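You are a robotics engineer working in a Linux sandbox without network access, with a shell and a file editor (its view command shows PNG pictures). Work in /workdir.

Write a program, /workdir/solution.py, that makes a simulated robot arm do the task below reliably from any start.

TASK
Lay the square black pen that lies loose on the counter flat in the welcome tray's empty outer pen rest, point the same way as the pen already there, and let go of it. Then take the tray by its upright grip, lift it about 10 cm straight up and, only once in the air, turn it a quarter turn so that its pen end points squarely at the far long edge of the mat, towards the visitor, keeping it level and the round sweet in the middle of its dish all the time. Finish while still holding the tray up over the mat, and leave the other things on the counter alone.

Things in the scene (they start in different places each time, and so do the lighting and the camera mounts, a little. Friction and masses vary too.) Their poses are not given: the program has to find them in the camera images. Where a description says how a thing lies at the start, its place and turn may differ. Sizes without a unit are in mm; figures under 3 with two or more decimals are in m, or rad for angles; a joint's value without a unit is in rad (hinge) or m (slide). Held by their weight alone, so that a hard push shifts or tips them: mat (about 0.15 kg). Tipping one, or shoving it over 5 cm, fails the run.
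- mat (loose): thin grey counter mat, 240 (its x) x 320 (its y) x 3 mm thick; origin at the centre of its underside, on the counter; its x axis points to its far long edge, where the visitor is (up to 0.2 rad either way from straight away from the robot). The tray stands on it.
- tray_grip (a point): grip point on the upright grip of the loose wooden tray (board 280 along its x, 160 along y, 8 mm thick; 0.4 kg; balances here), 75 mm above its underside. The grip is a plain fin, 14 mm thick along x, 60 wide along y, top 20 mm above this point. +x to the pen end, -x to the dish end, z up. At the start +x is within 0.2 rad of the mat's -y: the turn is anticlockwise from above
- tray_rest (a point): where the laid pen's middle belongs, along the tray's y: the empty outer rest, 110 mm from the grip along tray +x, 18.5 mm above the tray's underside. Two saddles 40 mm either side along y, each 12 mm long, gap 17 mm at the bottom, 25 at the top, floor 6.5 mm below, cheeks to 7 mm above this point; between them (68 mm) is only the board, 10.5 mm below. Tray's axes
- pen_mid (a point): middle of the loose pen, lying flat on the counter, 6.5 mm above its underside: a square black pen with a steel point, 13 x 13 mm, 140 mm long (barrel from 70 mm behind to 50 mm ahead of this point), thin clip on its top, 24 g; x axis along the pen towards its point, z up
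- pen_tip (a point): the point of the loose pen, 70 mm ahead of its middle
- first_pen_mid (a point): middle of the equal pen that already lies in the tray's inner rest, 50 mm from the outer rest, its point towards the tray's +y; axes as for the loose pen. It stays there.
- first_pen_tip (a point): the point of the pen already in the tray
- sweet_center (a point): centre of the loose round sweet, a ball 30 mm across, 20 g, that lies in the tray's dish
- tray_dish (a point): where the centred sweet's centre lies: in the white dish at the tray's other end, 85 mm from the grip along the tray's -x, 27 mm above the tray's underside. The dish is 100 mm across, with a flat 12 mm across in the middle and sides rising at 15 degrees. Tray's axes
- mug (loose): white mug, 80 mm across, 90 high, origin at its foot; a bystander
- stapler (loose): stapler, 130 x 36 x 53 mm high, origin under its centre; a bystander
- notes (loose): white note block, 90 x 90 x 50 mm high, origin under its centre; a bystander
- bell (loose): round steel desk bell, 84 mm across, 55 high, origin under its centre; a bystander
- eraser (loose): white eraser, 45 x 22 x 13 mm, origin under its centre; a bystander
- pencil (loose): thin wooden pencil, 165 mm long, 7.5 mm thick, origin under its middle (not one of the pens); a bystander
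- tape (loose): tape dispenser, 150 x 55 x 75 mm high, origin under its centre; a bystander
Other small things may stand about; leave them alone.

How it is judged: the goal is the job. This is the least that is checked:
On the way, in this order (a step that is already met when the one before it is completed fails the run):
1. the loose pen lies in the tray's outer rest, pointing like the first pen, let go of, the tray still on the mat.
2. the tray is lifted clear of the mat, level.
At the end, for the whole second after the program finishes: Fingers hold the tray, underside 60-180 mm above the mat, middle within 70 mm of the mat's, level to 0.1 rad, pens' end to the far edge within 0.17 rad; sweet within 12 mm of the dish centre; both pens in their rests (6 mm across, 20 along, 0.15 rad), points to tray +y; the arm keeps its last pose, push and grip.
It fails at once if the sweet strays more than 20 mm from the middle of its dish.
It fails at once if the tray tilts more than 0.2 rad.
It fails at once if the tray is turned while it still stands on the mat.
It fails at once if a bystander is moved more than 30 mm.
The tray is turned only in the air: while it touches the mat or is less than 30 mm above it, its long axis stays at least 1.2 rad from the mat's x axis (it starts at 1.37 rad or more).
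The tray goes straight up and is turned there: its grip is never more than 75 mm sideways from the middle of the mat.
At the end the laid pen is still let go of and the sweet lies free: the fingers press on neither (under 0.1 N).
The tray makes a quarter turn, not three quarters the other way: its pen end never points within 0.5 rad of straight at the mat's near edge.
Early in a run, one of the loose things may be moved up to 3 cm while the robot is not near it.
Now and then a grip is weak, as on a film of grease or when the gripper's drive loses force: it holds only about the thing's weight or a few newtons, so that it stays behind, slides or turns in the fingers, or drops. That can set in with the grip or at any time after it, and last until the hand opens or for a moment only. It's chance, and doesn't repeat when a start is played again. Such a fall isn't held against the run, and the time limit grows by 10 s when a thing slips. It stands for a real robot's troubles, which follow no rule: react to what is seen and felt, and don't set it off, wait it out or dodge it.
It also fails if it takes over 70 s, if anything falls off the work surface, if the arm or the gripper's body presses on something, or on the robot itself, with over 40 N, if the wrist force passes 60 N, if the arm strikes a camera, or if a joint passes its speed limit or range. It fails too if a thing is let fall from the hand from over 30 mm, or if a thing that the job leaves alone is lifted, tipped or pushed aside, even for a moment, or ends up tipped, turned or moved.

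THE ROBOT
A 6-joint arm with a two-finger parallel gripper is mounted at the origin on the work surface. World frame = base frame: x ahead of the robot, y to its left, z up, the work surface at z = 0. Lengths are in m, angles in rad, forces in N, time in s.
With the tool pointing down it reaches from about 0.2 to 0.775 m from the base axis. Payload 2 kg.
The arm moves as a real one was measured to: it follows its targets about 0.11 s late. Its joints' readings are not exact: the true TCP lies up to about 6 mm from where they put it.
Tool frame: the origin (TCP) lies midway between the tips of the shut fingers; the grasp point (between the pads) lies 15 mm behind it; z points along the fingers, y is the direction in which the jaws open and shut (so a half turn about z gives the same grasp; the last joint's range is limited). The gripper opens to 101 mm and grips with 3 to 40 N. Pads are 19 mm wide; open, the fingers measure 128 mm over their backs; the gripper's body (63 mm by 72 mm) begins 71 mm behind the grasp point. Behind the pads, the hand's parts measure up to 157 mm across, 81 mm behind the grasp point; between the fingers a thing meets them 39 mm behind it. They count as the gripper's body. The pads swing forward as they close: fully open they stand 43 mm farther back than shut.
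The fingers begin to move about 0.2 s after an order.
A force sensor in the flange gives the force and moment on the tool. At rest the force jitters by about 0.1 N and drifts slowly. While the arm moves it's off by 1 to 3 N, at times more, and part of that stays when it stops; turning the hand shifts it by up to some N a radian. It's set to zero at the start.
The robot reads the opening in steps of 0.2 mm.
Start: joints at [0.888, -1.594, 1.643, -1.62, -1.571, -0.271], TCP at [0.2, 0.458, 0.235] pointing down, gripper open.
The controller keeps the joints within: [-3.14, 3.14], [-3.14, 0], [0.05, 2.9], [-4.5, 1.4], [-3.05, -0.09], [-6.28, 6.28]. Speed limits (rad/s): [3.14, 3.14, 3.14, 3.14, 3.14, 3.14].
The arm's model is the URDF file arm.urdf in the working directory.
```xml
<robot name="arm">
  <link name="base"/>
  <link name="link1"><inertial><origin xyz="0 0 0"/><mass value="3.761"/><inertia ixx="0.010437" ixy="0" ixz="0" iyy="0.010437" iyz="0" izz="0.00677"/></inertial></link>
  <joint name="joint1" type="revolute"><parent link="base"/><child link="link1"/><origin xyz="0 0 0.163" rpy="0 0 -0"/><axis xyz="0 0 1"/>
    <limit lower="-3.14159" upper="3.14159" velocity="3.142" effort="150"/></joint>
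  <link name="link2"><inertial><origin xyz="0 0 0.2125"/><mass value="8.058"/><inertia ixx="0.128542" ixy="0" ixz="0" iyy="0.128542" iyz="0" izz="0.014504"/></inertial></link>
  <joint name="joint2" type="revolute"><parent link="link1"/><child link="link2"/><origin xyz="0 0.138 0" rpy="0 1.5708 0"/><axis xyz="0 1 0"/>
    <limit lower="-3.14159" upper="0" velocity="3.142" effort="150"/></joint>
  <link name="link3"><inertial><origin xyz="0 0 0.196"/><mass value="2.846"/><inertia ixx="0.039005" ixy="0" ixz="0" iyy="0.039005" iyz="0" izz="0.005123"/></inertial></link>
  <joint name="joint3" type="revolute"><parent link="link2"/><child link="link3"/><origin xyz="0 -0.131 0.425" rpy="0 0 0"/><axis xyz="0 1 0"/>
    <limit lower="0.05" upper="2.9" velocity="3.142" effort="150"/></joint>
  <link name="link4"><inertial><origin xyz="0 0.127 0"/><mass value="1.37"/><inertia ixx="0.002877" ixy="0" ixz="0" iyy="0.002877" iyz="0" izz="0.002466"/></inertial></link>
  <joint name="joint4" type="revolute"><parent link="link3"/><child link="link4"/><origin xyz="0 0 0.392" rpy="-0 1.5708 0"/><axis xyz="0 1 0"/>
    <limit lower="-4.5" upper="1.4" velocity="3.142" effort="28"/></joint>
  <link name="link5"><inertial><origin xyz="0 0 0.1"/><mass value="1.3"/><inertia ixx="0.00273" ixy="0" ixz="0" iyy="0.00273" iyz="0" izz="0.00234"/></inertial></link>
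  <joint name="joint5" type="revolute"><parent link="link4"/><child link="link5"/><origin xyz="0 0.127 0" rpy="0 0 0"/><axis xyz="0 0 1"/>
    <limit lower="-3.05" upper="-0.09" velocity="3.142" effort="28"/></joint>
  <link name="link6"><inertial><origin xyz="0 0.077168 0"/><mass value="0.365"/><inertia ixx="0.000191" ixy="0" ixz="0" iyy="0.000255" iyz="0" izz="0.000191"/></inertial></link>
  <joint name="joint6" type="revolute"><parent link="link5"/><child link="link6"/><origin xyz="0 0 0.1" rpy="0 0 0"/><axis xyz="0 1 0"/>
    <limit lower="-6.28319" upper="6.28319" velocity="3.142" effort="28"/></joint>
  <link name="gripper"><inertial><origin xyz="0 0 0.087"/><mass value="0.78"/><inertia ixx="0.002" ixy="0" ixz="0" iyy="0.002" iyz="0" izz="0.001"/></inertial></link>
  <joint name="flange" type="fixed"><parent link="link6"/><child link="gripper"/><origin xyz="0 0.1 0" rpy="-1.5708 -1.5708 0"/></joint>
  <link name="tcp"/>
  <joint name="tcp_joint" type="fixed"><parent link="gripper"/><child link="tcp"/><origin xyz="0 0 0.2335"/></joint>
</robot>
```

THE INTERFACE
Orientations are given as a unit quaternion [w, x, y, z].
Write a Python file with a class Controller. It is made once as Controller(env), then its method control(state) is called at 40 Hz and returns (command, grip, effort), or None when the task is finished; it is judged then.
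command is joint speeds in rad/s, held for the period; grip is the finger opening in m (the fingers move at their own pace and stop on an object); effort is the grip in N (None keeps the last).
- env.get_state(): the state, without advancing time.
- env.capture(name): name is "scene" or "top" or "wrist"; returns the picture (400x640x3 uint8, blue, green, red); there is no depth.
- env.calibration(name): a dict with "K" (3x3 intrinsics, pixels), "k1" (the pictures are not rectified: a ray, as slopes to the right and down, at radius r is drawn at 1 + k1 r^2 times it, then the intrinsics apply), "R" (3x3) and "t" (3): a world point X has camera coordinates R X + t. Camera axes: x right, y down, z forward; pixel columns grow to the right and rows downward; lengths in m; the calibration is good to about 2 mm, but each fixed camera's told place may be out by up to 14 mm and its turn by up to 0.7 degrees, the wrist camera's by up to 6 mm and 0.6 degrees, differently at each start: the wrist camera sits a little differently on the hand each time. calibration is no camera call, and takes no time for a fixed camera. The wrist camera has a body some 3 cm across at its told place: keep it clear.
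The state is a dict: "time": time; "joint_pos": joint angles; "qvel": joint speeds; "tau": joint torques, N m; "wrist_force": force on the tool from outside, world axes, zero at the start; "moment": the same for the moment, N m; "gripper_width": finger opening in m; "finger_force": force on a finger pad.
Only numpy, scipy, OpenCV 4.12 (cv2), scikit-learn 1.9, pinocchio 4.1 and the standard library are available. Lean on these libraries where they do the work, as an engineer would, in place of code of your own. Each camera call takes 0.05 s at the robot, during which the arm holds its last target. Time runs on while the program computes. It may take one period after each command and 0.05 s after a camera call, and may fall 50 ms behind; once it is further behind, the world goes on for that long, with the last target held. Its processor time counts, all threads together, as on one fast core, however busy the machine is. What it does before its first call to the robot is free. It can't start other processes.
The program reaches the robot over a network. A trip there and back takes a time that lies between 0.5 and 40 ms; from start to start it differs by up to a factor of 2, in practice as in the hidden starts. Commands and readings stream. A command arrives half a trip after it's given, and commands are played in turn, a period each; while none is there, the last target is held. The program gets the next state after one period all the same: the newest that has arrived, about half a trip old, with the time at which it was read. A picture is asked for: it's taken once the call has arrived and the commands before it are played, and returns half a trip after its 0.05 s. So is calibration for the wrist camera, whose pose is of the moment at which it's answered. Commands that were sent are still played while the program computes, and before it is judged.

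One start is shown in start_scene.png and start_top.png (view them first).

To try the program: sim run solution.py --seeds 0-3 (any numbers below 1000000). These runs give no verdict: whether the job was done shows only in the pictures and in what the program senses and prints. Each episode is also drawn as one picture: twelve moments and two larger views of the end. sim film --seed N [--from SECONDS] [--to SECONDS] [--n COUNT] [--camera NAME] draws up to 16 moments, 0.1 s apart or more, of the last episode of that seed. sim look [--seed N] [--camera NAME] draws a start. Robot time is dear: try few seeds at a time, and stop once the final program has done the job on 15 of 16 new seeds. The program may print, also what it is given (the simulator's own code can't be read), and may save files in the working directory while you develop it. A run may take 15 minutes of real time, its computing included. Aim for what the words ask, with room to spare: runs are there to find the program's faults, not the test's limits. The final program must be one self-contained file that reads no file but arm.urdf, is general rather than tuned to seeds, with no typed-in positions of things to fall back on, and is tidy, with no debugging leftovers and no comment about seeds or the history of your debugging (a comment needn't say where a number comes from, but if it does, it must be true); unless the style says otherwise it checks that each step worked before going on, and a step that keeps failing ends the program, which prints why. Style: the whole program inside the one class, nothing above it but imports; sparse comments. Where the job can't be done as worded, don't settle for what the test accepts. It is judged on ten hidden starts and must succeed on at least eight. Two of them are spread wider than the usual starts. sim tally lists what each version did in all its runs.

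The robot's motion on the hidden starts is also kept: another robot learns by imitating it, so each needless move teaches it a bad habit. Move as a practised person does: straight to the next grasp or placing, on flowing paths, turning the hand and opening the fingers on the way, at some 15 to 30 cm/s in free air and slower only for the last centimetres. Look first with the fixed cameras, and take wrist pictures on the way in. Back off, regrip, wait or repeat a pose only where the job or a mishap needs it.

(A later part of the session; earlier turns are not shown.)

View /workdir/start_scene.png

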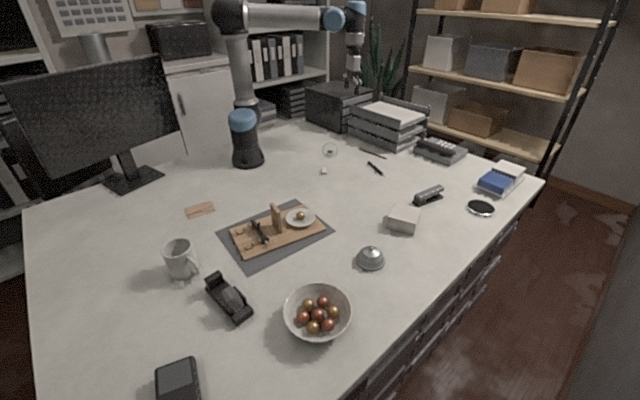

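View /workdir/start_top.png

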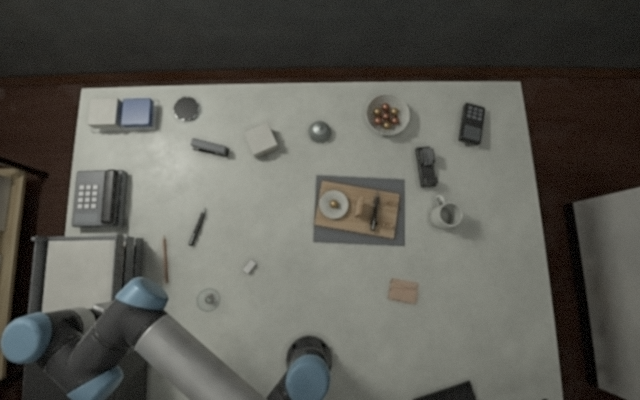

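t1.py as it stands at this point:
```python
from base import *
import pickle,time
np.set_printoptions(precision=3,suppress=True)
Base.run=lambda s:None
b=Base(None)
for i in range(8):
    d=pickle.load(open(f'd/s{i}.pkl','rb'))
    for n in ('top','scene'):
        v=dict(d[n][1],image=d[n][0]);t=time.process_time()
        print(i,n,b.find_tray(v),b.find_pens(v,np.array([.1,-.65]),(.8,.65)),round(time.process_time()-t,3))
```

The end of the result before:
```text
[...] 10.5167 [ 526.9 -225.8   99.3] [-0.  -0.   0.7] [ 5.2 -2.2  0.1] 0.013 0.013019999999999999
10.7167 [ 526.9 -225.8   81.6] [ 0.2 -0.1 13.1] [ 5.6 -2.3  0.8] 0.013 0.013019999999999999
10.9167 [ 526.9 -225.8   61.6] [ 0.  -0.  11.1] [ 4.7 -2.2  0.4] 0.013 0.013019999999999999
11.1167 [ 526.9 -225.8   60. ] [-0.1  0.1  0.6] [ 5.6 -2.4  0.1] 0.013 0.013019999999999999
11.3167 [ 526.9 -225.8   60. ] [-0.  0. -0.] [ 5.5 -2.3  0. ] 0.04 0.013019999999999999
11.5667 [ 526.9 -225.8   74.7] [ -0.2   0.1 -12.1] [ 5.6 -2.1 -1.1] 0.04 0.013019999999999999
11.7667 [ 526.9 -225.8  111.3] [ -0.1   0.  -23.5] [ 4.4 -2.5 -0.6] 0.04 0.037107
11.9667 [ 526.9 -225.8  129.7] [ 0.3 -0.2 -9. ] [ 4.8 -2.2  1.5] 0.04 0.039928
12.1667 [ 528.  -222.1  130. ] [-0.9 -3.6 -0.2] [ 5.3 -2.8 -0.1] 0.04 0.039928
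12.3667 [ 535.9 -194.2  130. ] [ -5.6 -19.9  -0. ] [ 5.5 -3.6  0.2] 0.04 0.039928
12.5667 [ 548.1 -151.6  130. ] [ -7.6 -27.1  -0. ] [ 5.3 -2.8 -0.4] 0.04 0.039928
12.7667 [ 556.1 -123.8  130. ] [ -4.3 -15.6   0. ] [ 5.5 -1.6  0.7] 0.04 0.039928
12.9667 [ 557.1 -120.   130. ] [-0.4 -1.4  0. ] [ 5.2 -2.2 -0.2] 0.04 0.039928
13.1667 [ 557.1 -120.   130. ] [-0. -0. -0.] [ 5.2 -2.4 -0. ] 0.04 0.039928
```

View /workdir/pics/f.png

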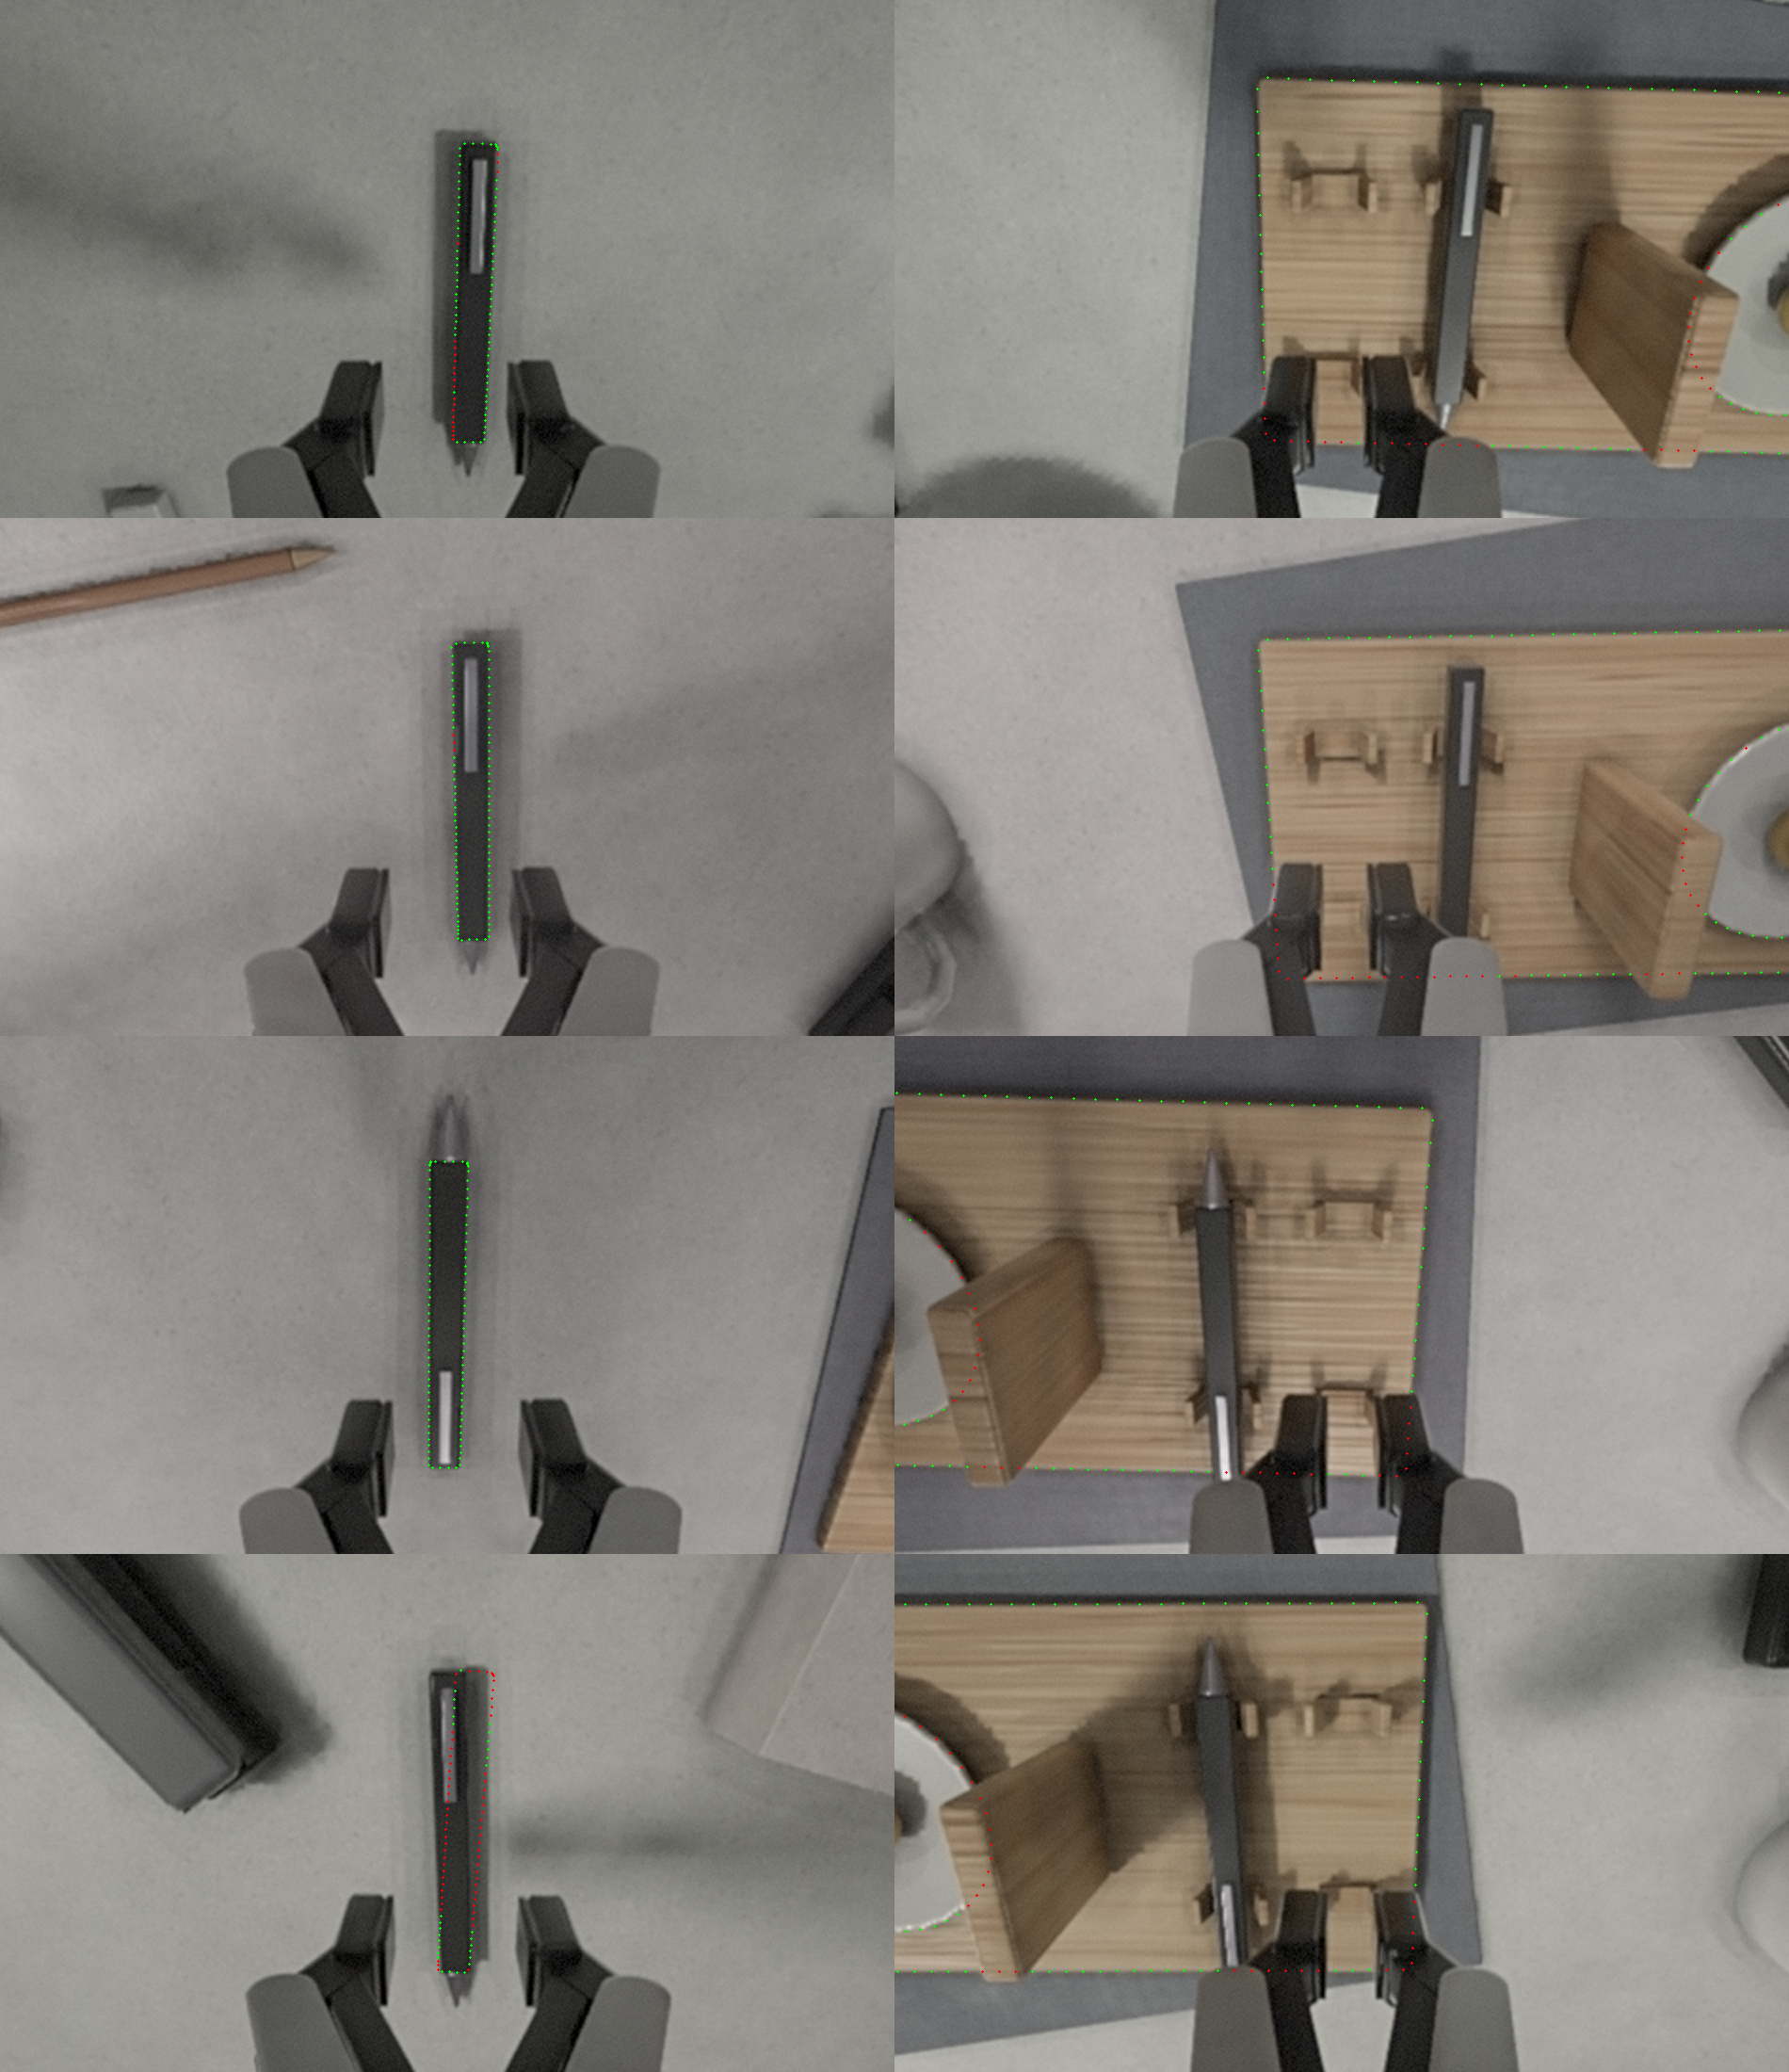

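```bash
cd /workdir; cat > solution.py <<'E'
import itertools

import cv2
import numpy as np
import pinocchio as pin


class Controller:
    """Lays the loose pen in the tray, then lifts the tray and turns it to the visitor.

    A pose is (x, y, z, yaw), optionally followed by pitch and roll. The hand always
    points down. A pen's pose is that of the middle of its barrel.
    """

    DT = 0.025
    SPEED = 0.28
    TURN_SPEED = 1.5
    TRIES = 4

    MAT_TOP = 0.003
    PEN_HALF = 0.0065
    OUTER_REST = (0.110, -0.010, 0.0185)
    INNER_REST = (0.060, -0.010, 0.0185)
    DISH = (-0.085, 0.0, 0.027)

    PEN_GRASP = (0.004, 0.0, -0.003)
    FIN_GRASP = (0.0, 0.0, 0.054)
    PEN_OPENING, PEN_EFFORT = 0.034, 15.0
    FIN_OPENING, FIN_EFFORT = 0.040, 38.0
    HOVER = 0.105
    CARRY = 0.135
    LIFT = 0.10

    def __init__(self, env):
        cv2.setNumThreads(1)
        self.env = env
        self.model = pin.buildModelFromUrdf("arm.urdf")
        self.data = self.model.createData()
        self.tcp = self.model.getFrameId("tcp")

        # A shape is a list of convex parts, each with the sign of the step across its edge.
        a = np.linspace(0, 2 * np.pi, 40, endpoint=False)
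        rim = np.c_[self.DISH[0] + 0.05 * np.cos(a), 0.05 * np.sin(a), np.full_like(a, 0.024)]
        side = (-self.PEN_HALF, self.PEN_HALF)
        self.tray_shape = [(self.box((-0.14, 0.14), (-0.08, 0.08), (0.008,)), -1), (rim, 1)]
        self.mat_shape = [(self.box((-0.12, 0.12), (-0.16, 0.16), (self.MAT_TOP,)), 1)]
        self.pen_shape = [(self.box((-0.06, 0.06), side, side), 1)]

        self.state = self.q = self.goal = self.mount = self.tray = self.mat = None
        self.grip, self.effort = self.PEN_OPENING, self.PEN_EFFORT
        self.strokes, self.clock = [], 0.0
        self.script = self.job()

    def control(self, state):
        self.state = state
        try:
            return next(self.script, None)
        except RuntimeError as reason:
            print(f"Giving up: {reason}")
            return None

    # The job

    def job(self):
        self.q = np.array(self.state["joint_pos"], float)
        self.goal = self.hand_pose(self.q)
        pens = self.survey()
        for _ in range(self.TRIES):
            if pens is not None:
                yield from self.transfer_pen(pens)
            if (yield from self.grasp_tray()) and (yield from self.present_tray()):
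                print("Done: the pen is laid and the tray is held towards the visitor.")
                return
            yield from self.set_tray_down()
            pens = self.inspect_tray()
        raise RuntimeError("the tray keeps slipping")

    def survey(self):
        top, scene = self.look("top"), self.look("scene")
        self.calibrate_mount()
        for view in (top, scene):
            guess = self.find_tray(view)
            if guess is not None and self.update_tray(view, [guess], (6, 3, 2), 1e-5):
                self.update_mat(view, np.r_[self.tray[:2], 0, 0], (10, 5, 2))
            if self.mat is not None:
                return self.find_pens([top, scene])
        raise RuntimeError("no tray on a mat in sight")

    def transfer_pen(self, pens):
        for _ in range(self.TRIES + 2):
            if not pens:
                pens = yield from self.search_pen()
            pen = yield from self.reach_pen(pens.pop(0))
            if pen is None:
                print("No pen here after all.")
                continue
            held = self.relative(self.goal, pen)
            if (yield from self.close(self.PEN_EFFORT)) and (yield from self.lay_pen(held)):
                yield from self.cross_to_fin()
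                pens = self.inspect_tray()
                if pens is None:
                    return
            else:
                print("The pen is not in the fingers.")
                self.brake()
                self.grip = self.PEN_OPENING
                yield from self.play(self.rise(self.CARRY) + 0.15)
                pens = self.find_pens([self.look(name) for name in ("wrist", "top", "scene")])
        raise RuntimeError("the pen could not be laid in its rest")

    def search_pen(self):
        """Draws the arm up and aside, step by step, until a camera sees the pen."""
        for swing in (0.0, 0.4, -0.8):
            x, y, _ = self.place((0, 0, 0, swing), self.goal[:3])
            yield from self.play(self.move((x, y, 0.25, self.goal[3] + swing)))
            pens = self.find_pens([self.look(name) for name in ("wrist", "top", "scene")])
            if pens:
                return pens
        raise RuntimeError("the loose pen is nowhere in sight")

    def reach_pen(self, guess):
        """Brings the open fingers around the pen; returns its pose, or None if it is not there."""
        self.grip = self.PEN_OPENING
        hover = self.grasp_pose(guess, self.PEN_GRASP)
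        by_tray = min(np.linalg.norm((p - self.tray)[:2]) for p in (hover, self.goal)) < 0.2
        hover[2] = self.CARRY if by_tray else self.HOVER
        arrival = self.move(hover)
        for moment in (arrival - 0.25, arrival + 0.1):
            yield from self.play(moment)
            pen, vote = self.locate_pen(self.look("wrist"), guess, 0.055, 0.3)
            if pen is not None:
                break
        else:
            return None

        grasp = self.grasp_pose(self.directed(pen, vote), self.PEN_GRASP)
        self.move((*grasp[:2], self.goal[2], grasp[3]), ramp=0.25)
        arrival = self.move(grasp, speed=0.2, ramp=0.5)
        yield from self.play(arrival - 0.5)
        closer, closer_vote = self.locate_pen(self.look("wrist"), pen, 0.012, 0.06)
        if closer is not None:
            pen, vote = closer, vote + closer_vote
        pen = self.directed(pen, vote)
        self.move(self.grasp_pose(pen, self.PEN_GRASP), ramp=0.15)
        if (yield from self.play(arrival, self.pressed(7.0))):
            yield from self.ease_off(0.005)
        return pen

    def lay_pen(self, held):
        """Carries the pen, at pose `held` in the hand, to its rest; False if it is lost."""
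        yield from self.play(self.rise(self.CARRY) - 0.5)
        arrival = self.move(self.laying_pose(held, self.CARRY))
        if (yield from self.play(arrival - 0.35, self.empty)):
            return False
        view = self.look("wrist")
        if not self.update_tray(view, self.around(self.tray), (25, 10, 3)):
            yield from self.play(arrival + 0.1)
            view = self.recover_tray()
        held = self.pen_in_hand(view, held)

        self.move(self.laying_pose(held, self.CARRY), ramp=0.25)
        above = (0, 0, 0.003, 0)
        arrival = self.move(self.laying_pose(held) + above, speed=0.2, ramp=0.5)
        if (yield from self.play(arrival - 0.6, self.empty)):
            return False
        self.update_tray(self.look("wrist"), [self.tray], (6, 3))
        self.move(self.laying_pose(held) + above, ramp=0.15)
        if not (yield from self.play(arrival - 0.1, self.pressed(7.0))):
            arrival = self.move(self.goal - (0, 0, 0.006, 0), speed=0.012, ramp=0.1)
            yield from self.play(self.clock + 0.2, self.pressed(5.0))
            yield from self.play(arrival + 0.1, self.pressed(2.0))
        if self.empty():
            return False
        self.grip = self.PEN_OPENING
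        yield from self.ease_off(0.0)
        yield from self.release(self.PEN_OPENING)
        return True

    def cross_to_fin(self):
        over = self.grasp_pose(self.tray, (0, 0, 0.118), np.pi / 2)
        yield from self.play(self.rise(over[2]) - 0.375)
        self.grip = self.FIN_OPENING
        yield from self.play(self.move(over) - 0.2)

    def inspect_tray(self):
        """Returns None if the pen lies properly in its rest, else the places where it may be."""
        view = self.look("wrist")
        if not self.update_tray(view, [self.tray], (12, 5, 3)):
            view = self.recover_tray()
        self.update_mat(view, self.mat, (40, 15, 4))
        rest = self.compose(self.tray, (*self.OUTER_REST, np.pi / 2))
        pen, vote = self.locate_pen(view, rest, 0.03, 0.2)
        if pen is not None:
            along, across, _, turn = self.relative(rest, self.directed(pen, vote))
            if abs(along) < 0.015 and abs(across) < 0.005 and abs(turn) < 0.1:
                return None
        print("The pen does not lie properly in its rest.")
        if pen is not None:
            return [pen]
        return self.find_pens([view, self.look("top"), self.look("scene")])

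    def grasp_tray(self):
        grasp = self.grasp_pose(self.tray, self.FIN_GRASP, np.pi / 2)
        aside = np.linalg.norm(grasp[:2] - self.goal[:2]) + 0.03 * abs(grasp[3] - self.goal[3])
        arrival = self.move((*grasp[:2], self.goal[2], grasp[3]), ramp=0.2)
        if aside > 0.006:
            yield from self.play(arrival - 0.1)
        if (yield from self.play(self.move(grasp), self.pressed(7.0))):
            yield from self.ease_off(0.002)
            return False
        return (yield from self.close(self.FIN_EFFORT))

    def present_tray(self):
        """Lifts and turns the tray; if the grip fails, brings it back onto the mat."""
        start = self.goal.copy()
        held = self.relative(start, self.tray)
        turn = (0, 0, 0, self.wrap(self.mat[3] - self.tray[3]))
        yield from self.play(self.move(start + (0, 0, self.LIFT, 0), 0.17, 0.55) - 0.1, self.empty)
        sag, tilt = self.tray_in_hand(self.look("wrist"), held)
        if sag < 0.005 and tilt < 0.07:
            yield from self.play(self.move(self.goal + turn, ramp=1.1) + 0.1, self.empty)
            for _ in range(10):
                view = self.look("wrist")
                sag, tilt = self.tray_in_hand(view, held)
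                if sag > 0.005 or tilt > 0.07:
                    break
                if self.sweet_offset(view) < 0.009:
                    return True
                yield from self.play(self.clock + 0.3)
            else:
                raise RuntimeError("the sweet does not settle in the middle of its dish")
        print("The tray slips in the fingers.")
        self.brake()
        if not self.empty():
            yield from self.play(self.move((*self.goal[:3], start[3])))
            yield from self.play(self.move(start + (0, 0, sag, 0)), self.pressed(8.0))
        return False

    def set_tray_down(self):
        yield from self.release(self.FIN_OPENING)
        yield from self.play(self.rise(max(self.goal[2], 0.12)))

    # Motion

    def move(self, goal, speed=SPEED, ramp=0.4):
        """Adds a stroke to those under way, so that they blend; returns when it will end."""
        goal = np.array(goal, float)
        delta = goal - self.goal
        cruise = max(np.linalg.norm(delta[:3]) / speed, abs(delta[3]) / self.TURN_SPEED, ramp)
        self.strokes.append((delta, self.clock, cruise, ramp))
        self.goal = goal
        return self.clock + cruise + ramp

    def rise(self, height):
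        return self.move((*self.goal[:2], height, self.goal[3]), ramp=0.35)

    def setpoint(self, time):
        def run_up(t, ramp):
            u = min(max(t, 0), ramp)
            return (u - ramp / np.pi * np.sin(np.pi * u / ramp)) / 2 + max(t - ramp, 0)

        pose = self.goal.copy()
        for delta, start, cruise, ramp in self.strokes:
            t = time - start
            pose -= delta * (1 - (run_up(t, ramp) - run_up(t - cruise, ramp)) / cruise)
        return pose

    def brake(self, ramp=0.25):
        pose = self.setpoint(self.clock)
        delta = (pose - self.setpoint(self.clock - self.DT)) / self.DT * ramp
        self.strokes, self.goal = [(delta, self.clock - ramp, ramp, ramp)], pose + delta / 2

    def ease_off(self, gap):
        """Ends a descent at `gap` above the height that the hand has reached."""
        self.strokes, self.goal = [], self.setpoint(self.clock)
        height = self.hand_pose(self.state["joint_pos"])[2] + gap
        yield from self.play(self.move((*self.goal[:2], height, self.goal[3]), ramp=self.DT))

    def play(self, until, stop=lambda: False):
        """Streams the strokes up to a time; returns True if `stop` cut that short."""
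        while self.clock < until - 1e-6:
            if stop():
                return True
            self.clock += self.DT
            q = self.inverse(self.setpoint(self.clock))
            speeds = np.clip((q - self.q) / self.DT, -2.8, 2.8)
            self.q = self.q + speeds * self.DT
            yield speeds, self.grip, self.effort
        return False

    def close(self, effort):
        self.grip, self.effort = 0.0, effort
        widths = []

        def settled():
            widths.append(self.state["gripper_width"])
            return len(widths) > 12 and abs(widths[-4] - widths[-1]) < 0.0003

        yield from self.play(self.clock + 1.5, settled)
        return 0.009 < widths[-1] < 0.02

    def release(self, opening):
        self.grip = opening
        if not (yield from self.play(self.clock + 1.5, lambda: self.state["gripper_width"] > 0.02)):
            raise RuntimeError("the fingers do not open")

    def empty(self):
        return self.state["gripper_width"] < 0.008

    def pressed(self, force):
        """Makes a test for the upward force on the hand having grown by `force` from now."""
        limit = self.state["wrist_force"][2] + force
        return lambda: self.state["wrist_force"][2] > limit

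    def grasp_pose(self, thing, point, turn=0.0):
        return self.nearest_turn(self.compose(thing, (*point, turn)), np.pi)

    def laying_pose(self, held, height=None):
        rest = self.compose(self.tray, (*self.OUTER_REST, np.pi / 2))
        pose = self.compose(rest, self.relative(held, np.zeros(4)))
        if height is not None:
            pose[2] = height
        return self.nearest_turn(pose, 2 * np.pi, spare=1.9)

    def nearest_turn(self, pose, period, spare=0.0):
        """Picks the nearest equivalent yaw that leaves the last joint `spare` anticlockwise."""
        yaws = self.goal[3] + self.wrap(pose[3] - self.goal[3], period) + period * np.arange(-1, 2)
        last_joint = np.arctan2(pose[1], pose[0]) - np.arctan2(0.134, np.hypot(*pose[:2])) - yaws
        yaws = yaws[(last_joint - spare > -6.1) & (last_joint < 6.1)]
        return np.r_[pose[:3], yaws[np.abs(yaws - self.goal[3]).argmin()]]

    def forward(self, q):
        pin.framesForwardKinematics(self.model, self.data, np.asarray(q, float))
        return self.data.oMf[self.tcp].copy()

    def hand_pose(self, q):
        tool = self.forward(q)
        return np.r_[tool.translation, np.arctan2(tool.rotation[1, 0], tool.rotation[0, 0])]

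    def inverse(self, pose):
        target = pin.SE3(pin.rpy.rpyToMatrix(np.pi, 0.0, pose[3]), pose[:3])
        q = self.q.copy()
        for _ in range(2):
            error = pin.log6(self.forward(q).actInv(target)).vector
            jac = pin.computeFrameJacobian(self.model, self.data, q, self.tcp)
            q += np.linalg.solve(jac.T @ jac + 1e-4 * np.eye(6), jac.T @ error)
        return np.clip(q, self.model.lowerPositionLimit + 0.03, self.model.upperPositionLimit - 0.03)

    # Vision

    def look(self, name):
        if name != "wrist":
            return dict(self.env.calibration(name), image=self.env.capture(name))
        before = self.env.get_state()
        image = self.env.capture(name)
        after = self.env.get_state()
        share = 1 - 0.05 / max(after["time"] - before["time"], 0.05)
        q = (1 - share) * np.array(before["joint_pos"]) + share * np.array(after["joint_pos"])
        return dict(self.reframe(self.mount, self.forward(q).inverse()),
                    image=image, hand=self.hand_pose(q))

    def calibrate_mount(self):
        """Corrects the wrist camera's told place by where it sees the open fingertips."""
        view = dict(self.env.calibration("wrist"), image=self.env.capture("wrist"))
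        view = self.reframe(view, self.forward(self.q))
        half = self.state["gripper_width"] / 2
        fingers = [(self.box((-0.0095, 0.0095), (s * (half + 0.0004), s * (half + 0.0124)),
                             (-0.043, -0.061)), 1) for s in (-1, 1)]
        pose, quality = self.fit(view, self.lightness(view), fingers, np.zeros(4),
                                 (0.01, 0.01, 0.01, 0.01), (18, 6, 3), 0.0015)
        if quality < 0.3:
            raise RuntimeError("the wrist camera does not see the fingers")
        self.mount = self.reframe(view, pin.SE3(self.rotation(pose), pose[:3]))

    def find_tray(self, view):
        """Rough pose of the tray-sized patch of wood, its dish end being the paler one."""
        flat, points = self.rectify(view, (0.5, 0, 0.011, 0), (0.4, 0.6), 0.004)
        warmth = (flat[..., 2] - flat[..., 0]) / (flat[..., 2] + flat[..., 0] + 20)
        warmth = cv2.blur(warmth, (3, 3))
        best, least = None, 0.07
        for level in (0.10, 0.14, 0.18):
            wood = cv2.morphologyEx(np.uint8(warmth > level), cv2.MORPH_CLOSE, np.ones((5, 5)))
            for ring in cv2.findContours(wood, cv2.RETR_LIST, cv2.CHAIN_APPROX_SIMPLE)[0]:
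                ring = points[ring[:, 0, 1], ring[:, 0, 0], :2]
                centre, (a, b), angle = cv2.minAreaRect(np.float32(ring))
                misfit = abs(max(a, b) - 0.28) + abs(min(a, b) - 0.16)
                if misfit < least:
                    least = misfit
                    best = np.r_[centre, self.MAT_TOP, np.radians(angle + 90 * (b > a))]
        if best is None:
            return None
        dish, pens = (warmth[np.linalg.norm(points - self.place(best, (x, 0, 0)), axis=2) < 0.04]
                      for x in (self.DISH[0], -self.DISH[0]))
        return self.directed(best, np.median(pens) - np.median(dish))

    def update_tray(self, view, guesses, reaches, height_spread=0.002):
        warmth = self.warmth(view)
        fits = [self.fit(view, warmth, self.tray_shape, guess, (0.03, 0.03, height_spread, 0.2),
                         reaches, 0.008) for guess in guesses]
        pose, quality = max(fits, key=lambda fit: fit[1])
        if quality < 0.45 or abs(pose[2] - self.MAT_TOP) > 0.01:
            return False
        self.tray = pose
        return True

    def recover_tray(self):
        """Finds the tray afresh; returns the wrist view in which it was seen."""
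        views = [self.look(name) for name in ("wrist", "top", "scene")]
        guesses = [guess for guess in map(self.find_tray, views) if guess is not None]
        if not self.update_tray(views[0], guesses + self.around(self.tray), (30, 15, 6, 3)):
            raise RuntimeError("the tray is lost from sight")
        return views[0]

    def update_mat(self, view, guess, reaches):
        pose, quality = self.fit(view, self.lightness(view), self.mat_shape, guess,
                                 (0.03, 0.03, 1e-4, 0.2), reaches, 0.008)
        if quality > 0.4:
            self.mat = pose

    def find_pens(self, views):
        """Rough poses of what may be the loose pen, likeliest first."""
        first = self.compose(self.tray, (*self.INNER_REST, np.pi / 2))
        found = []
        for view in views:
            for pose, score in self.dark_bars(view):
                if self.same_bar(first, pose):
                    continue
                match = next((entry for entry in found if self.same_bar(entry[0], pose)), None)
                if match:
                    match[1] += score
                else:
                    found.append([pose, score])
        return [pose for pose, score in sorted(found, key=lambda entry: -entry[1]) if score > 0.3]

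    def same_bar(self, a, b):
        along, across, _, turn = self.relative(a, b)
        return abs(along) < 0.06 and abs(across) < 0.035 and abs(self.wrap(turn, np.pi)) < 0.25

    def dark_bars(self, view):
        """Yields pen-sized dark bars that have a light, even surround, with their contrast."""
        cell = 0.003
        flat, points = self.rectify(view, (0.45, 0, self.PEN_HALF, 0), (0.42, 0.72), cell)
        light = np.log(np.maximum(1.5 * flat[..., 2] - 0.5 * flat[..., 0], 0) + 10)
        ridge = cv2.morphologyEx(light, cv2.MORPH_BLACKHAT, np.ones((11, 11)))
        radius = np.hypot(points[..., 0], points[..., 1])
        crest = (ridge > np.maximum(0.35, 0.8 * cv2.dilate(ridge, None))) & (abs(radius - 0.5) < 0.3)
        rows, columns = np.nonzero(crest)
        if not len(rows):
            return
        pixels, places = np.c_[columns, rows], points[rows, columns]
        probes = [(x, y, 0) for y in (0, -0.017, 0.017, -0.03, 0.03) for x in np.linspace(-0.05, 0.05, 7)]
        probes += [(-0.085, 0, 0), (0.085, 0, 0)]
        yaws, scores = np.arange(0, np.pi, np.pi / 40), []
        for yaw in yaws:
            offsets = self.place((0, 0, 0, yaw), probes)[:, None, :2] / cell
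            values = cv2.remap(light, np.float32(pixels + offsets), None, cv2.INTER_LINEAR)
            lines = values[:-2].reshape(5, 7, -1)
            near, far = lines[1:3].min(0), lines[3:].min(0)
            contrast = near - lines[0]
            ends = values[-2:].min(0) - lines[0].mean(0)
            too_wide = np.maximum(far - near, 0).mean(0)
            scores.append(np.minimum((contrast.mean(0) + contrast.min(0)) / 2, ends) - too_wide)
        score, turn = np.max(scores, 0), np.argmax(scores, 0)
        while score.max() > 0.15:
            i = score.argmax()
            yield np.r_[places[i], yaws[turn[i]]], score[i]
            score[np.linalg.norm(places - places[i], axis=1) < 0.045] = 0

    def locate_pen(self, view, guess, reach, swing):
        """Pose of the pen near a guess, and a vote that is positive if its point is ahead."""
        guess = np.r_[guess[:2], self.pen_height(guess), guess[3]]
        yaws = guess[3] + np.arange(-swing, swing + 0.01, 0.03)
        flat, points = self.rectify(view, guess + (0, 0, 0.003, 0), (reach + 0.07, reach + 0.03), 0.001)
        light = cv2.GaussianBlur(np.log(flat.mean(2) + 10), (0, 0), 0.8)
        size = light.shape[::-1]
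        best, most = None, -np.inf
        for yaw in yaws:
            spin = cv2.getRotationMatrix2D((size[0] / 2, size[1] / 2), np.degrees(yaw - guess[3]), 1)
            turned = cv2.warpAffine(light, spin, size, borderMode=cv2.BORDER_REPLICATE)
            dx, dy = (np.clip(cv2.Sobel(turned, -1, *d, scale=0.25), -0.4, 0.4) for d in ((1, 0), (0, 1)))
            sides = cv2.blur(np.minimum(np.roll(dy, -7, 0), -np.roll(dy, 7, 0)), (115, 1))
            ends = cv2.blur(np.roll(dx, -60, 1) - np.roll(dx, 60, 1), (3, 11))
            _, score, _, (column, row) = cv2.minMaxLoc((sides + 0.25 * ends)[30:-30, 70:-70])
            if score > most:
                column, row = np.rint(cv2.invertAffineTransform(spin) @ (column + 70, row + 30, 1))
                best, most = np.r_[points[int(row), int(column), :2], guess[2], yaw], score
        pen, quality = self.fit(view, self.lightness(view), self.pen_shape, best,
                                (0.005, 0.005, 1e-5, 0.05), (2, 2), 0.003)
        if quality < 0.5 or most < 0.15:
            return None, 0.0
        return pen, self.point_vote(view, pen)

    def pen_height(self, pen):
        x, y, _, _ = self.relative(self.tray, pen)
        if abs(x) < 0.14 and abs(y) < 0.08:
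            return self.tray[2] + (self.OUTER_REST[2] if x > 0.04 else 0.008 + self.PEN_HALF)
        x, y, _, _ = self.relative(self.mat, pen)
        return self.PEN_HALF + self.MAT_TOP * (abs(x) < 0.12 and abs(y) < 0.16)

    def point_vote(self, view, pen):
        """Compares the ends: the clip shows at the back, the steel cone's edges at the front."""
        light = np.log(np.float32(view["image"][..., 1]) + 10)

        def line(x, y, z):
            points = self.place(pen, np.stack(np.broadcast_arrays(x, y, z), 1))
            return cv2.remap(light, np.float32(self.project(view, points)[None]), None, cv2.INTER_LINEAR)

        vote = 0.0
        for end in (1, -1):
            x = -end * np.linspace(0.018, 0.05, 16)
            middle, left, right = (line(x, y, 0.007) for y in (0, -0.004, 0.004))
            clip = np.clip(middle - (left + right) / 2, 0, 0.5).mean()
            x, radius = end * np.linspace(0.066, 0.077, 12), np.linspace(0.004, 0.0012, 12)
            cone = min(np.abs(line(x, s * (radius + 0.0015), 0) - line(x, s * (radius - 0.0012), 0)).mean()
                       for s in (-1, 1))
            vote += end * (clip + cone)
        return vote

    def pen_in_hand(self, view, held):
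        return held

    def tray_in_hand(self, view, held):
        """Tracks the lifted tray; returns how far it has slid down and how much it tilts."""
        if self.empty():
            return np.inf, 0.0
        expected = np.r_[self.compose(view["hand"], held), 0, 0]
        warmth = self.warmth(view)
        fits = [self.fit(view, warmth, self.tray_shape, expected - (0, 0, sag, 0, 0, 0),
                         (0.005, 0.005, 0.02, 0.02, 0.02, 0.05), (16, 6, 3), 0.008) for sag in (0, 0.025)]
        pose, quality = max(fits, key=lambda fit: fit[1])
        self.tray = pose[:4]
        return expected[2] - pose[2], np.hypot(*pose[4:])

    def sweet_offset(self, view):
        dish = self.compose(self.tray, (*self.DISH, 0))
        flat, points = self.rectify(view, dish, (0.04, 0.04), 0.001)
        offsets = points - dish[:3]
        gold = (flat[..., 2] > 1.4 * flat[..., 0] + 5) & (np.linalg.norm(offsets, axis=2) < 0.038)
        return np.linalg.norm(offsets[gold].mean(0)) if gold.sum() > 100 else np.inf

    def fit(self, view, channel, shape, guess, spread, reaches, step):
        """Fits a shape's outline to image edges; returns the pose and the share that matches."""
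        pose, prior = np.array(guess, float), np.diag(1 / np.square(spread))
        for reach in reaches:
            points, tangents = self.outline(view, pose, shape, step)
            pixels = self.project(view, self.place(pose, points))
            along = self.project(view, self.place(pose, points + 1e-4 * tangents)) - pixels
            normals = along[:, ::-1] * (1, -1) / (np.linalg.norm(along, axis=1, keepdims=True) + 1e-12)
            gaps, clear = self.edge_gaps(channel, pixels, normals, reach)
            nudged = [self.project(view, self.place(pose + d, points)) for d in 1e-5 * np.eye(len(pose))]
            jac = ((nudged - pixels) * normals).sum(2).T / 1e-5
            change = np.zeros(len(pose))
            for scale in np.geomspace(reach, max(reach / 8, 0.5), 8):
                weighted = jac.T * clear / (1 + ((jac @ change - gaps) / scale) ** 2) ** 2
                change = np.linalg.solve(weighted @ jac + prior, weighted @ gaps + prior @ (guess - pose))
            pose += change
        return pose, np.mean(clear & (np.abs(jac @ change - gaps) < 1.2))

    def outline(self, view, pose, shape, step):
        points, tangents = [], []
        for corners, sign in shape:
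            pixels = np.float32(self.project(view, self.place(pose, corners)))
            ring = corners[cv2.convexHull(pixels, returnPoints=False).ravel()]
            edges = np.roll(ring, -1, 0) - ring
            lengths = np.linalg.norm(edges, axis=1)
            starts = np.cumsum(lengths) - lengths
            arcs = np.arange(step / 2, lengths.sum(), step)
            i = np.searchsorted(starts, arcs) - 1
            units = edges[i] / lengths[i, None]
            points.append(ring[i] + units * (arcs - starts[i])[:, None])
            tangents.append(sign * units)
        return np.vstack(points), np.vstack(tangents)

    @staticmethod
    def edge_gaps(channel, pixels, normals, reach):
        """Distance along each normal to the steepest rise, and whether that rise is clear."""
        steps = np.arange(-reach - 1.5, reach + 2, 0.5)
        probes = np.float32(pixels[:, None] + steps[:, None] * normals[:, None])
        profiles = cv2.remap(channel, probes, None, cv2.INTER_LINEAR, borderValue=np.nan)
        rises = np.nan_to_num(profiles[:, 4:] - profiles[:, :-4])
        peak = rises[:, 1:-1].argmax(1) + 1
        before, top, after = (rises[np.arange(len(rises)), peak + d] for d in (-1, 0, 1))
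        fraction = np.clip((before - after) / 2 / np.minimum(before - 2 * top + after, -1e-6), -1, 1)
        return steps[peak + 2] + fraction / 2, top > max(0.3 * np.percentile(top, 75), 0)

    def rectify(self, view, pose, half_size, cell):
        """Resamples a picture on a level rectangle; returns it with each cell's world point."""
        x, y = np.meshgrid(*(np.arange(-half, half + cell / 2, cell) for half in half_size))
        points = self.place(pose, np.c_[x.ravel(), y.ravel(), np.zeros(x.size)])
        pixels = np.float32(self.project(view, points)).reshape(*x.shape, 2)
        flat = cv2.remap(view["image"], pixels, None, cv2.INTER_LINEAR)
        return np.float32(flat), points.reshape(*x.shape, 3)

    @staticmethod
    def project(view, points):
        local = points @ view["R"].T + view["t"]
        slopes = local[:, :2] / np.maximum(local[:, 2:], 1e-3)
        squared = np.minimum(slopes[:, :1] ** 2 + slopes[:, 1:] ** 2, 4)
        return slopes * (1 + view["k1"] * squared) * np.diag(view["K"])[:2] + view["K"][:2, 2]

    @staticmethod
    def reframe(view, frame):
        return dict(view, R=view["R"] @ frame.rotation, t=view["R"] @ frame.translation + view["t"])

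    @staticmethod
    def lightness(view):
        grey = cv2.cvtColor(np.float32(view["image"]), cv2.COLOR_BGR2GRAY)
        return np.sqrt(cv2.GaussianBlur(grey, (0, 0), 0.7))

    @staticmethod
    def warmth(view):
        return cv2.GaussianBlur(np.float32(view["image"][..., 2]) - view["image"][..., 0], (0, 0), 1)

    # Geometry

    @staticmethod
    def box(*spans):
        return np.array(list(itertools.product(*spans)))

    @staticmethod
    def wrap(angle, period=2 * np.pi):
        return (angle + period / 2) % period - period / 2

    @staticmethod
    def directed(pose, vote):
        return pose + (0, 0, 0, np.pi * (vote < 0))

    @staticmethod
    def rotation(pose):
        yaw, pitch, roll = (*pose[3:], 0, 0)[:3]
        return pin.rpy.rpyToMatrix(float(roll), float(pitch), float(yaw))

    def place(self, pose, points):
        return np.asarray(points, float) @ self.rotation(pose).T + pose[:3]

    def compose(self, base, local):
        return np.r_[self.place(base, local[:3]), base[3] + local[3]]

    def relative(self, base, pose):
        return np.r_[(pose[:3] - base[:3]) @ self.rotation(base), self.wrap(pose[3] - base[3])]

    def around(self, pose):
        return [pose, *(pose + self.box((-0.025, 0.025), (-0.025, 0.025), (0,), (0,)))]
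E
cat > wrap.txt <<'E'

import pickle, time
_C = Controller
class Controller(_C):
    def __init__(s, env):
        super().__init__(env); s.log=[]; s.pics=[]; s.ev=[]
        np.set_printoptions(precision=1,suppress=True,linewidth=160)
    def say(s,*a):
        s.ev.append('%.2f '%s.state['time']+' '.join(map(str,a)))
    def look(s,n):
        v=super().look(n); s.pics.append(dict(v,name=n,time=s.state['time'])); return v
    def control(s,st):
        r=super().control(st)
        s.log.append((st,s.setpoint(s.clock),s.hand_pose(st['joint_pos']),s.grip))
        if r is None:
            f='r_%d'%(time.time()*1000%1e8)
            pickle.dump(dict(log=s.log,pics=s.pics,ev=s.ev,mount=s.mount,tray=s.tray,mat=s.mat),open('/workdir/d/%s.pkl'%f,'wb')); print('LOG',f)
        return r
    def locate_pen(s,*a):
        r=super().locate_pen(*a); s.say('pen',None if r[0] is None else r[0]*1e3,'vote %.2f q %.2f'%(r[1],s.lq)); return r
    def fit(s,*a):
        r=super().fit(*a); s.lq=r[1]; s.mq=max(getattr(s,'mq',0),r[1]); return r
    def update_tray(s,*a):
        s.mq=0; r=super().update_tray(*a); s.say('tray',r,s.tray*1e3,'q %.2f'%s.mq); return r
    def update_mat(s,*a):
        r=super().update_mat(*a); s.say('mat',s.mat*1e3,'q %.2f'%s.lq); return r
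    def find_pens(s,*a):
        r=super().find_pens(*a); s.say('cands',*[p*1e3 for p in r]); return r
    def tray_in_hand(s,*a):
        s.mq=0; r=super().tray_in_hand(*a); s.say('inhand',np.array(r)*1e3,s.tray*1e3,'q %.2f'%s.mq); return r
    def pen_in_hand(s,v,h):
        s.mq=0; r=super().pen_in_hand(v,h); s.pics[-1]['held']=h; s.say('held',h*1e3,None if r is None else r*1e3,'q %.2f'%s.mq); return r
    def sweet_offset(s,*a):
        r=super().sweet_offset(*a); s.say('sweet %.1f'%(r*1e3)); return r
E
cat > run.sh <<'E'
# usage: run.sh seeds [extra wrapper]
cat solution.py wrap.txt $2 > dev.py
sim run dev.py --seeds $1 > out.txt 2>&1
python - <<'P'
import re,os,pickle,glob
for l in open('out.txt'):
    if 'drawn' in l or 'printed:' in l: continue
    m=re.match(r'seed (\d+):',l)
    if m: seed=m[1]
    m=re.search(r'LOG (\S+)',l)
    if m:
        n='e%s_%d'%(seed,len(glob.glob('d/e%s_*'%seed))); os.rename('d/%s.pkl'%m[1],'d/%s.pkl'%n); print('    ->',n)
        if os.environ.get('V','1')=='1':
            for e in pickle.load(open('d/%s.pkl'%n,'rb'))['ev']: print('      ',e)
    else: print(l.rstrip().replace('(forces smoothed over 0.04 s; joint_speed as a share of its limit)',''))
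P
E
cat > t4.py <<'E'
from solution import *
import pickle,glob,time
np.set_printoptions(precision=1,suppress=True,linewidth=150)
class Env:
    def calibration(s,n): return {k:s.v[n][k] for k in ('K','k1','R','t')}
    def capture(s,n): return s.v[n]['image']
def mk(v,st):
    e=Env();e.v=v;c=Controller(e);c.state=st;c.q=st['joint_pos'];t=time.process_time();p=c.survey();print(round(time.process_time()-t,3),c.tray*1e3,c.mat*1e3,[x*1e3 for x in p]);return c,p
for i in range(8):
    d=pickle.load(open(f'd/s{i}.pkl','rb'));v={n:dict(d[n][1],image=d[n][0]) for n in ('top','scene','wrist')}
    c,p=mk(v,d['st'])
    for n in v: print('   ',n,[(int(a[0]*1e3),int(a[1]*1e3),round(float(s),2)) for a,s in c.dark_bars(v[n])][:5])
for f in sorted(glob.glob('d/m_*')):
    D=pickle.load(open(f,'rb'));P=D['pics'];c,p=mk(dict(top=D['top'],scene=D['scene'],wrist=P[0]),P[0]['a'])
    for v in P[2:7]+P[-1:]:
        w=dict(c.reframe(c.mount,c.forward(v['a']['joint_pos']).inverse()),image=v['image']);t=time.process_time()
        r=c.locate_pen(w,p[0] if v['tag']!='fin' else c.compose(c.tray,(*c.INNER_REST,np.pi/2)),.055,.3);print('  ',v['tag'],None if r[0] is None else r[0]*1e3,round(r[1],2),round(time.process_time()-t,3))
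E
OMP_NUM_THREADS=1 python t4.py
```

```text
0.1 [ 536.1 -183.2    3.  4601.9] [ 528.8 -189.3   -0.  -202.4] [array([ 426. ,  255. ,    6.5, 2906. ]), array([ 678. ,  420. ,    6.5, 1649.3])]
    top [(426, 255, 0.54), (678, 420, 0.39), (354, 633, 0.28), (522, -32, 0.26), (549, -245, 0.22)]
    scene [(381, 282, 0.6), (405, 492, 0.28), (336, 297, 0.17)]
    wrist [(414, 255, 0.98), (117, 600, 0.7), (276, 54, 0.46), (459, 240, 0.24), (369, 267, 0.24)]
0.105 [ 421.3   65.7    3.  4856.9] [425.8  67.5  -0.  179.8] [array([ 405. ,  381. ,    6.5, 1256.6]), array([ 678. ,  402. ,    6.5, 1570.8]), array([324. , 498. ,   6.5, 314.2]), array([ 660. , -435. ,    6.5, 2827.4])]
    top [(405, 381, 0.55), (678, 402, 0.48), (420, -86, 0.24), (435, 219, 0.22), (321, 642, 0.22)]
    scene [(420, 354, 1.02), (411, -11, 0.48), (660, -434, 0.34), (408, 633, 0.26), (351, 474, 0.25)]
    wrist [(414, 360, 0.54), (240, 75, 0.26), (156, 132, 0.17)]
0.107 [ 555.9  -45.3    3.  4373.2] [ 554.2  -48.     0.  -163.9] [array([606. , 321. ,   6.5,  78.5]), array([ 627. ,   90. ,    6.5, 2906. ]), array([ 678. , -399. ,    6.5, 2906. ])]
    top [(606, 321, 0.54), (627, 90, 0.34), (201, 516, 0.26), (345, 597, 0.25), (537, -101, 0.25)]
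    scene [(591, 333, 0.93), (486, -77, 0.57), (678, -398, 0.37), (417, 495, 0.24), (603, 99, 0.17)]
    wrist [(120, 597, 0.86), (264, 57, 0.81), (312, 48, 0.54)]
0.091 [ 514.7 -157.7    3.  4616.5] [ 522.9 -155.7    0.    33.1] [array([ 474. ,  372. ,    6.5, 3063.1]), array([432. , 486. ,   6.5, 235.6]), array([ 174. ,  519. ,    6.5, 1413.7])]
    top [(474, 372, 0.67), (174, 519, 0.39), (315, 615, 0.27), (513, -218, 0.27), (432, 486, 0.25)]
    scene [(483, 366, 1.05), (477, -200, 0.6), (444, 474, 0.38), (666, -410, 0.2), (564, -2, 0.18)]
    wrist [(279, 69, 0.72), (465, 387, 0.44), (327, 60, 0.34), (117, 606, 0.31), (192, 129, 0.16)]
0.102 [ 526.  -124.9    3.  4405.2] [ 526.5 -120.9   -0.  -176.9] [array([ 480. ,  432. ,    6.5, 1649.3]), array([ 456. , -261. ,    6.5, 2827.4]), array([345. , 495. ,   6.5, 235.6])]
    top [(480, 432, 0.57), (456, -260, 0.3), (345, 495, 0.3)]
    scene [(465, 447, 0.64), (459, -260, 0.2), (663, -422, 0.19), (477, -167, 0.18), (321, 510, 0.17)]
    wrist [(135, 597, 0.27), (495, 378, 0.22), (285, 108, 0.22)]
0.1 [ 557.4 -116.4    3.  4439.7] [ 566.7 -118.1   -0.   -96. ] [array([639. , 276. ,   6.5, 549.8]), array([ 516. , -261. ,    6.5, 2906. ]), array([ 621. , -213. ,    6.5, 1256.6])]
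    top [(639, 276, 0.68), (528, -173, 0.32), (516, -260, 0.24)]
    scene [(639, 273, 1.01), (510, -164, 0.33), (399, 612, 0.24), (522, -269, 0.23), (621, -212, 0.21)]
    wrist [(294, 108, 0.54), (117, 609, 0.22), (210, 162, 0.21)]
0.093 [ 533.1 -130.5    3.  4604.7] [ 523.8 -132.5   -0.   -42.4] [array([ 588. ,  171. ,    6.5, 3063.1]), array([576. ,  15. ,   6.5,   0. ])]
    top [(588, 171, 0.47), (576, 15, 0.24)]
    scene [(585, 180, 0.78), (420, 510, 0.22), (492, -176, 0.18), (573, 24, 0.16), (630, 177, 0.16)]
    wrist [(276, 54, 0.44), (186, 117, 0.32), (135, 594, 0.24)]
0.085 [ 615.6  -65.2    3.  4737.5] [ 619.3  -71.9   -0.  -103.2] [array([ 459. ,  309. ,    6.5, 1885. ]), array([ 675. ,  375. ,    6.5, 1492.3]), array([ 378. ,  459. ,    6.5, 3063.1]), array([ 192. ,  543. ,    6.5, 1492.3]), array([ 594. ,   81. ,    6.5, 3063.1])]
    top [(459, 309, 0.65), (675, 375, 0.61), (192, 543, 0.34), (594, 81, 0.34), (378, 459, 0.3)]
    scene [(456, 333, 0.85), (576, -104, 0.35), (381, 480, 0.31), (471, 285, 0.22), (690, 402, 0.22)]
    wrist [(471, 303, 1.01), (264, 78, 0.59), (390, 471, 0.25)]
0.077 [ 615.6  -65.2    3.  4737.5] [ 619.3  -71.9   -0.  -103.2] [array([ 459. ,  309. ,    6.5, 1885. ]), array([ 675. ,  375. ,    6.5, 1492.3]), array([ 378. ,  459. ,    6.5, 3063.1]), array([ 192. ,  543. ,    6.5, 1492.3]), array([ 594. ,   81. ,    6.5, 3063.1])]
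   mov [ 470.1  313.5    6.5 1867.6] -0.52 0.015
   mov [ 469.4  313.4    6.5 1847.8] -0.54 0.014
   pen [ 470.   312.9    6.5 1868. ] -0.55 0.014
   pen [ 469.9  312.9    6.5 1862.9] -0.59 0.014
   pen [ 469.2  314.2    6.5 1867.7] -0.68 0.014
   fin [ 609.9 -128.1   21.5 6293. ] 0.61 0.014
0.093 [ 526.  -124.9    3.  4405.2] [ 526.5 -120.9   -0.  -176.9] [array([ 480. ,  432. ,    6.5, 1649.3]), array([ 456. , -261. ,    6.5, 2827.4]), array([345. , 495. ,   6.5, 235.6])]
   mov [ 488.6  433.6    6.5 1667.7] -0.64 0.016
   mov [ 488.9  433.2    6.5 1678.7] -0.54 0.014
   pen [ 488.8  432.9    6.5 1673.7] -0.56 0.014
   pen [ 488.6  432.8    6.5 1674.5] -0.61 0.014
   pen [ 488.5  433.9    6.5 1674.3] -0.63 0.014
   fin None 0.0 0.013
0.084 [ 533.1 -130.5    3.  4604.7] [ 523.8 -132.5   -0.   -42.4] [array([ 588. ,  171. ,    6.5, 3063.1]), array([576. ,  15. ,   6.5,   0. ])]
   mov [ 594.7  174.6    6.5 3046.5] -0.45 0.014
   mov [ 593.7  174.6    6.5 3047.4] -0.56 0.014
   pen [ 592.2  175.     6.5 3044.5] -0.56 0.014
   pen [ 592.1  174.9    6.5 3042.6] -0.65 0.014
   pen [ 591.7  174.8    6.5 3042.8] -0.65 0.014
   fin [ 554.5 -192.7   21.5 6158.3] -0.28 0.014
0.091 [ 557.4 -116.4    3.  4439.7] [ 566.7 -118.1   -0.   -96. ] [array([639. , 276. ,   6.5, 549.8]), array([ 516. , -261. ,    6.5, 2906. ]), array([ 621. , -213. ,    6.5, 1256.6])]
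   mov [646.9 279.5   6.5 557.4] -0.13 0.015
   mov [644.6 280.6   6.5 598.8] -0.65 0.014
   pen [644.  280.1   6.5 584.3] -0.6 0.014
   pen [643.4 280.1   6.5 585.9] -0.62 0.014
   pen [642.7 279.9   6.5 586.3] -0.75 0.015
   fin None 0.0 0.014
```

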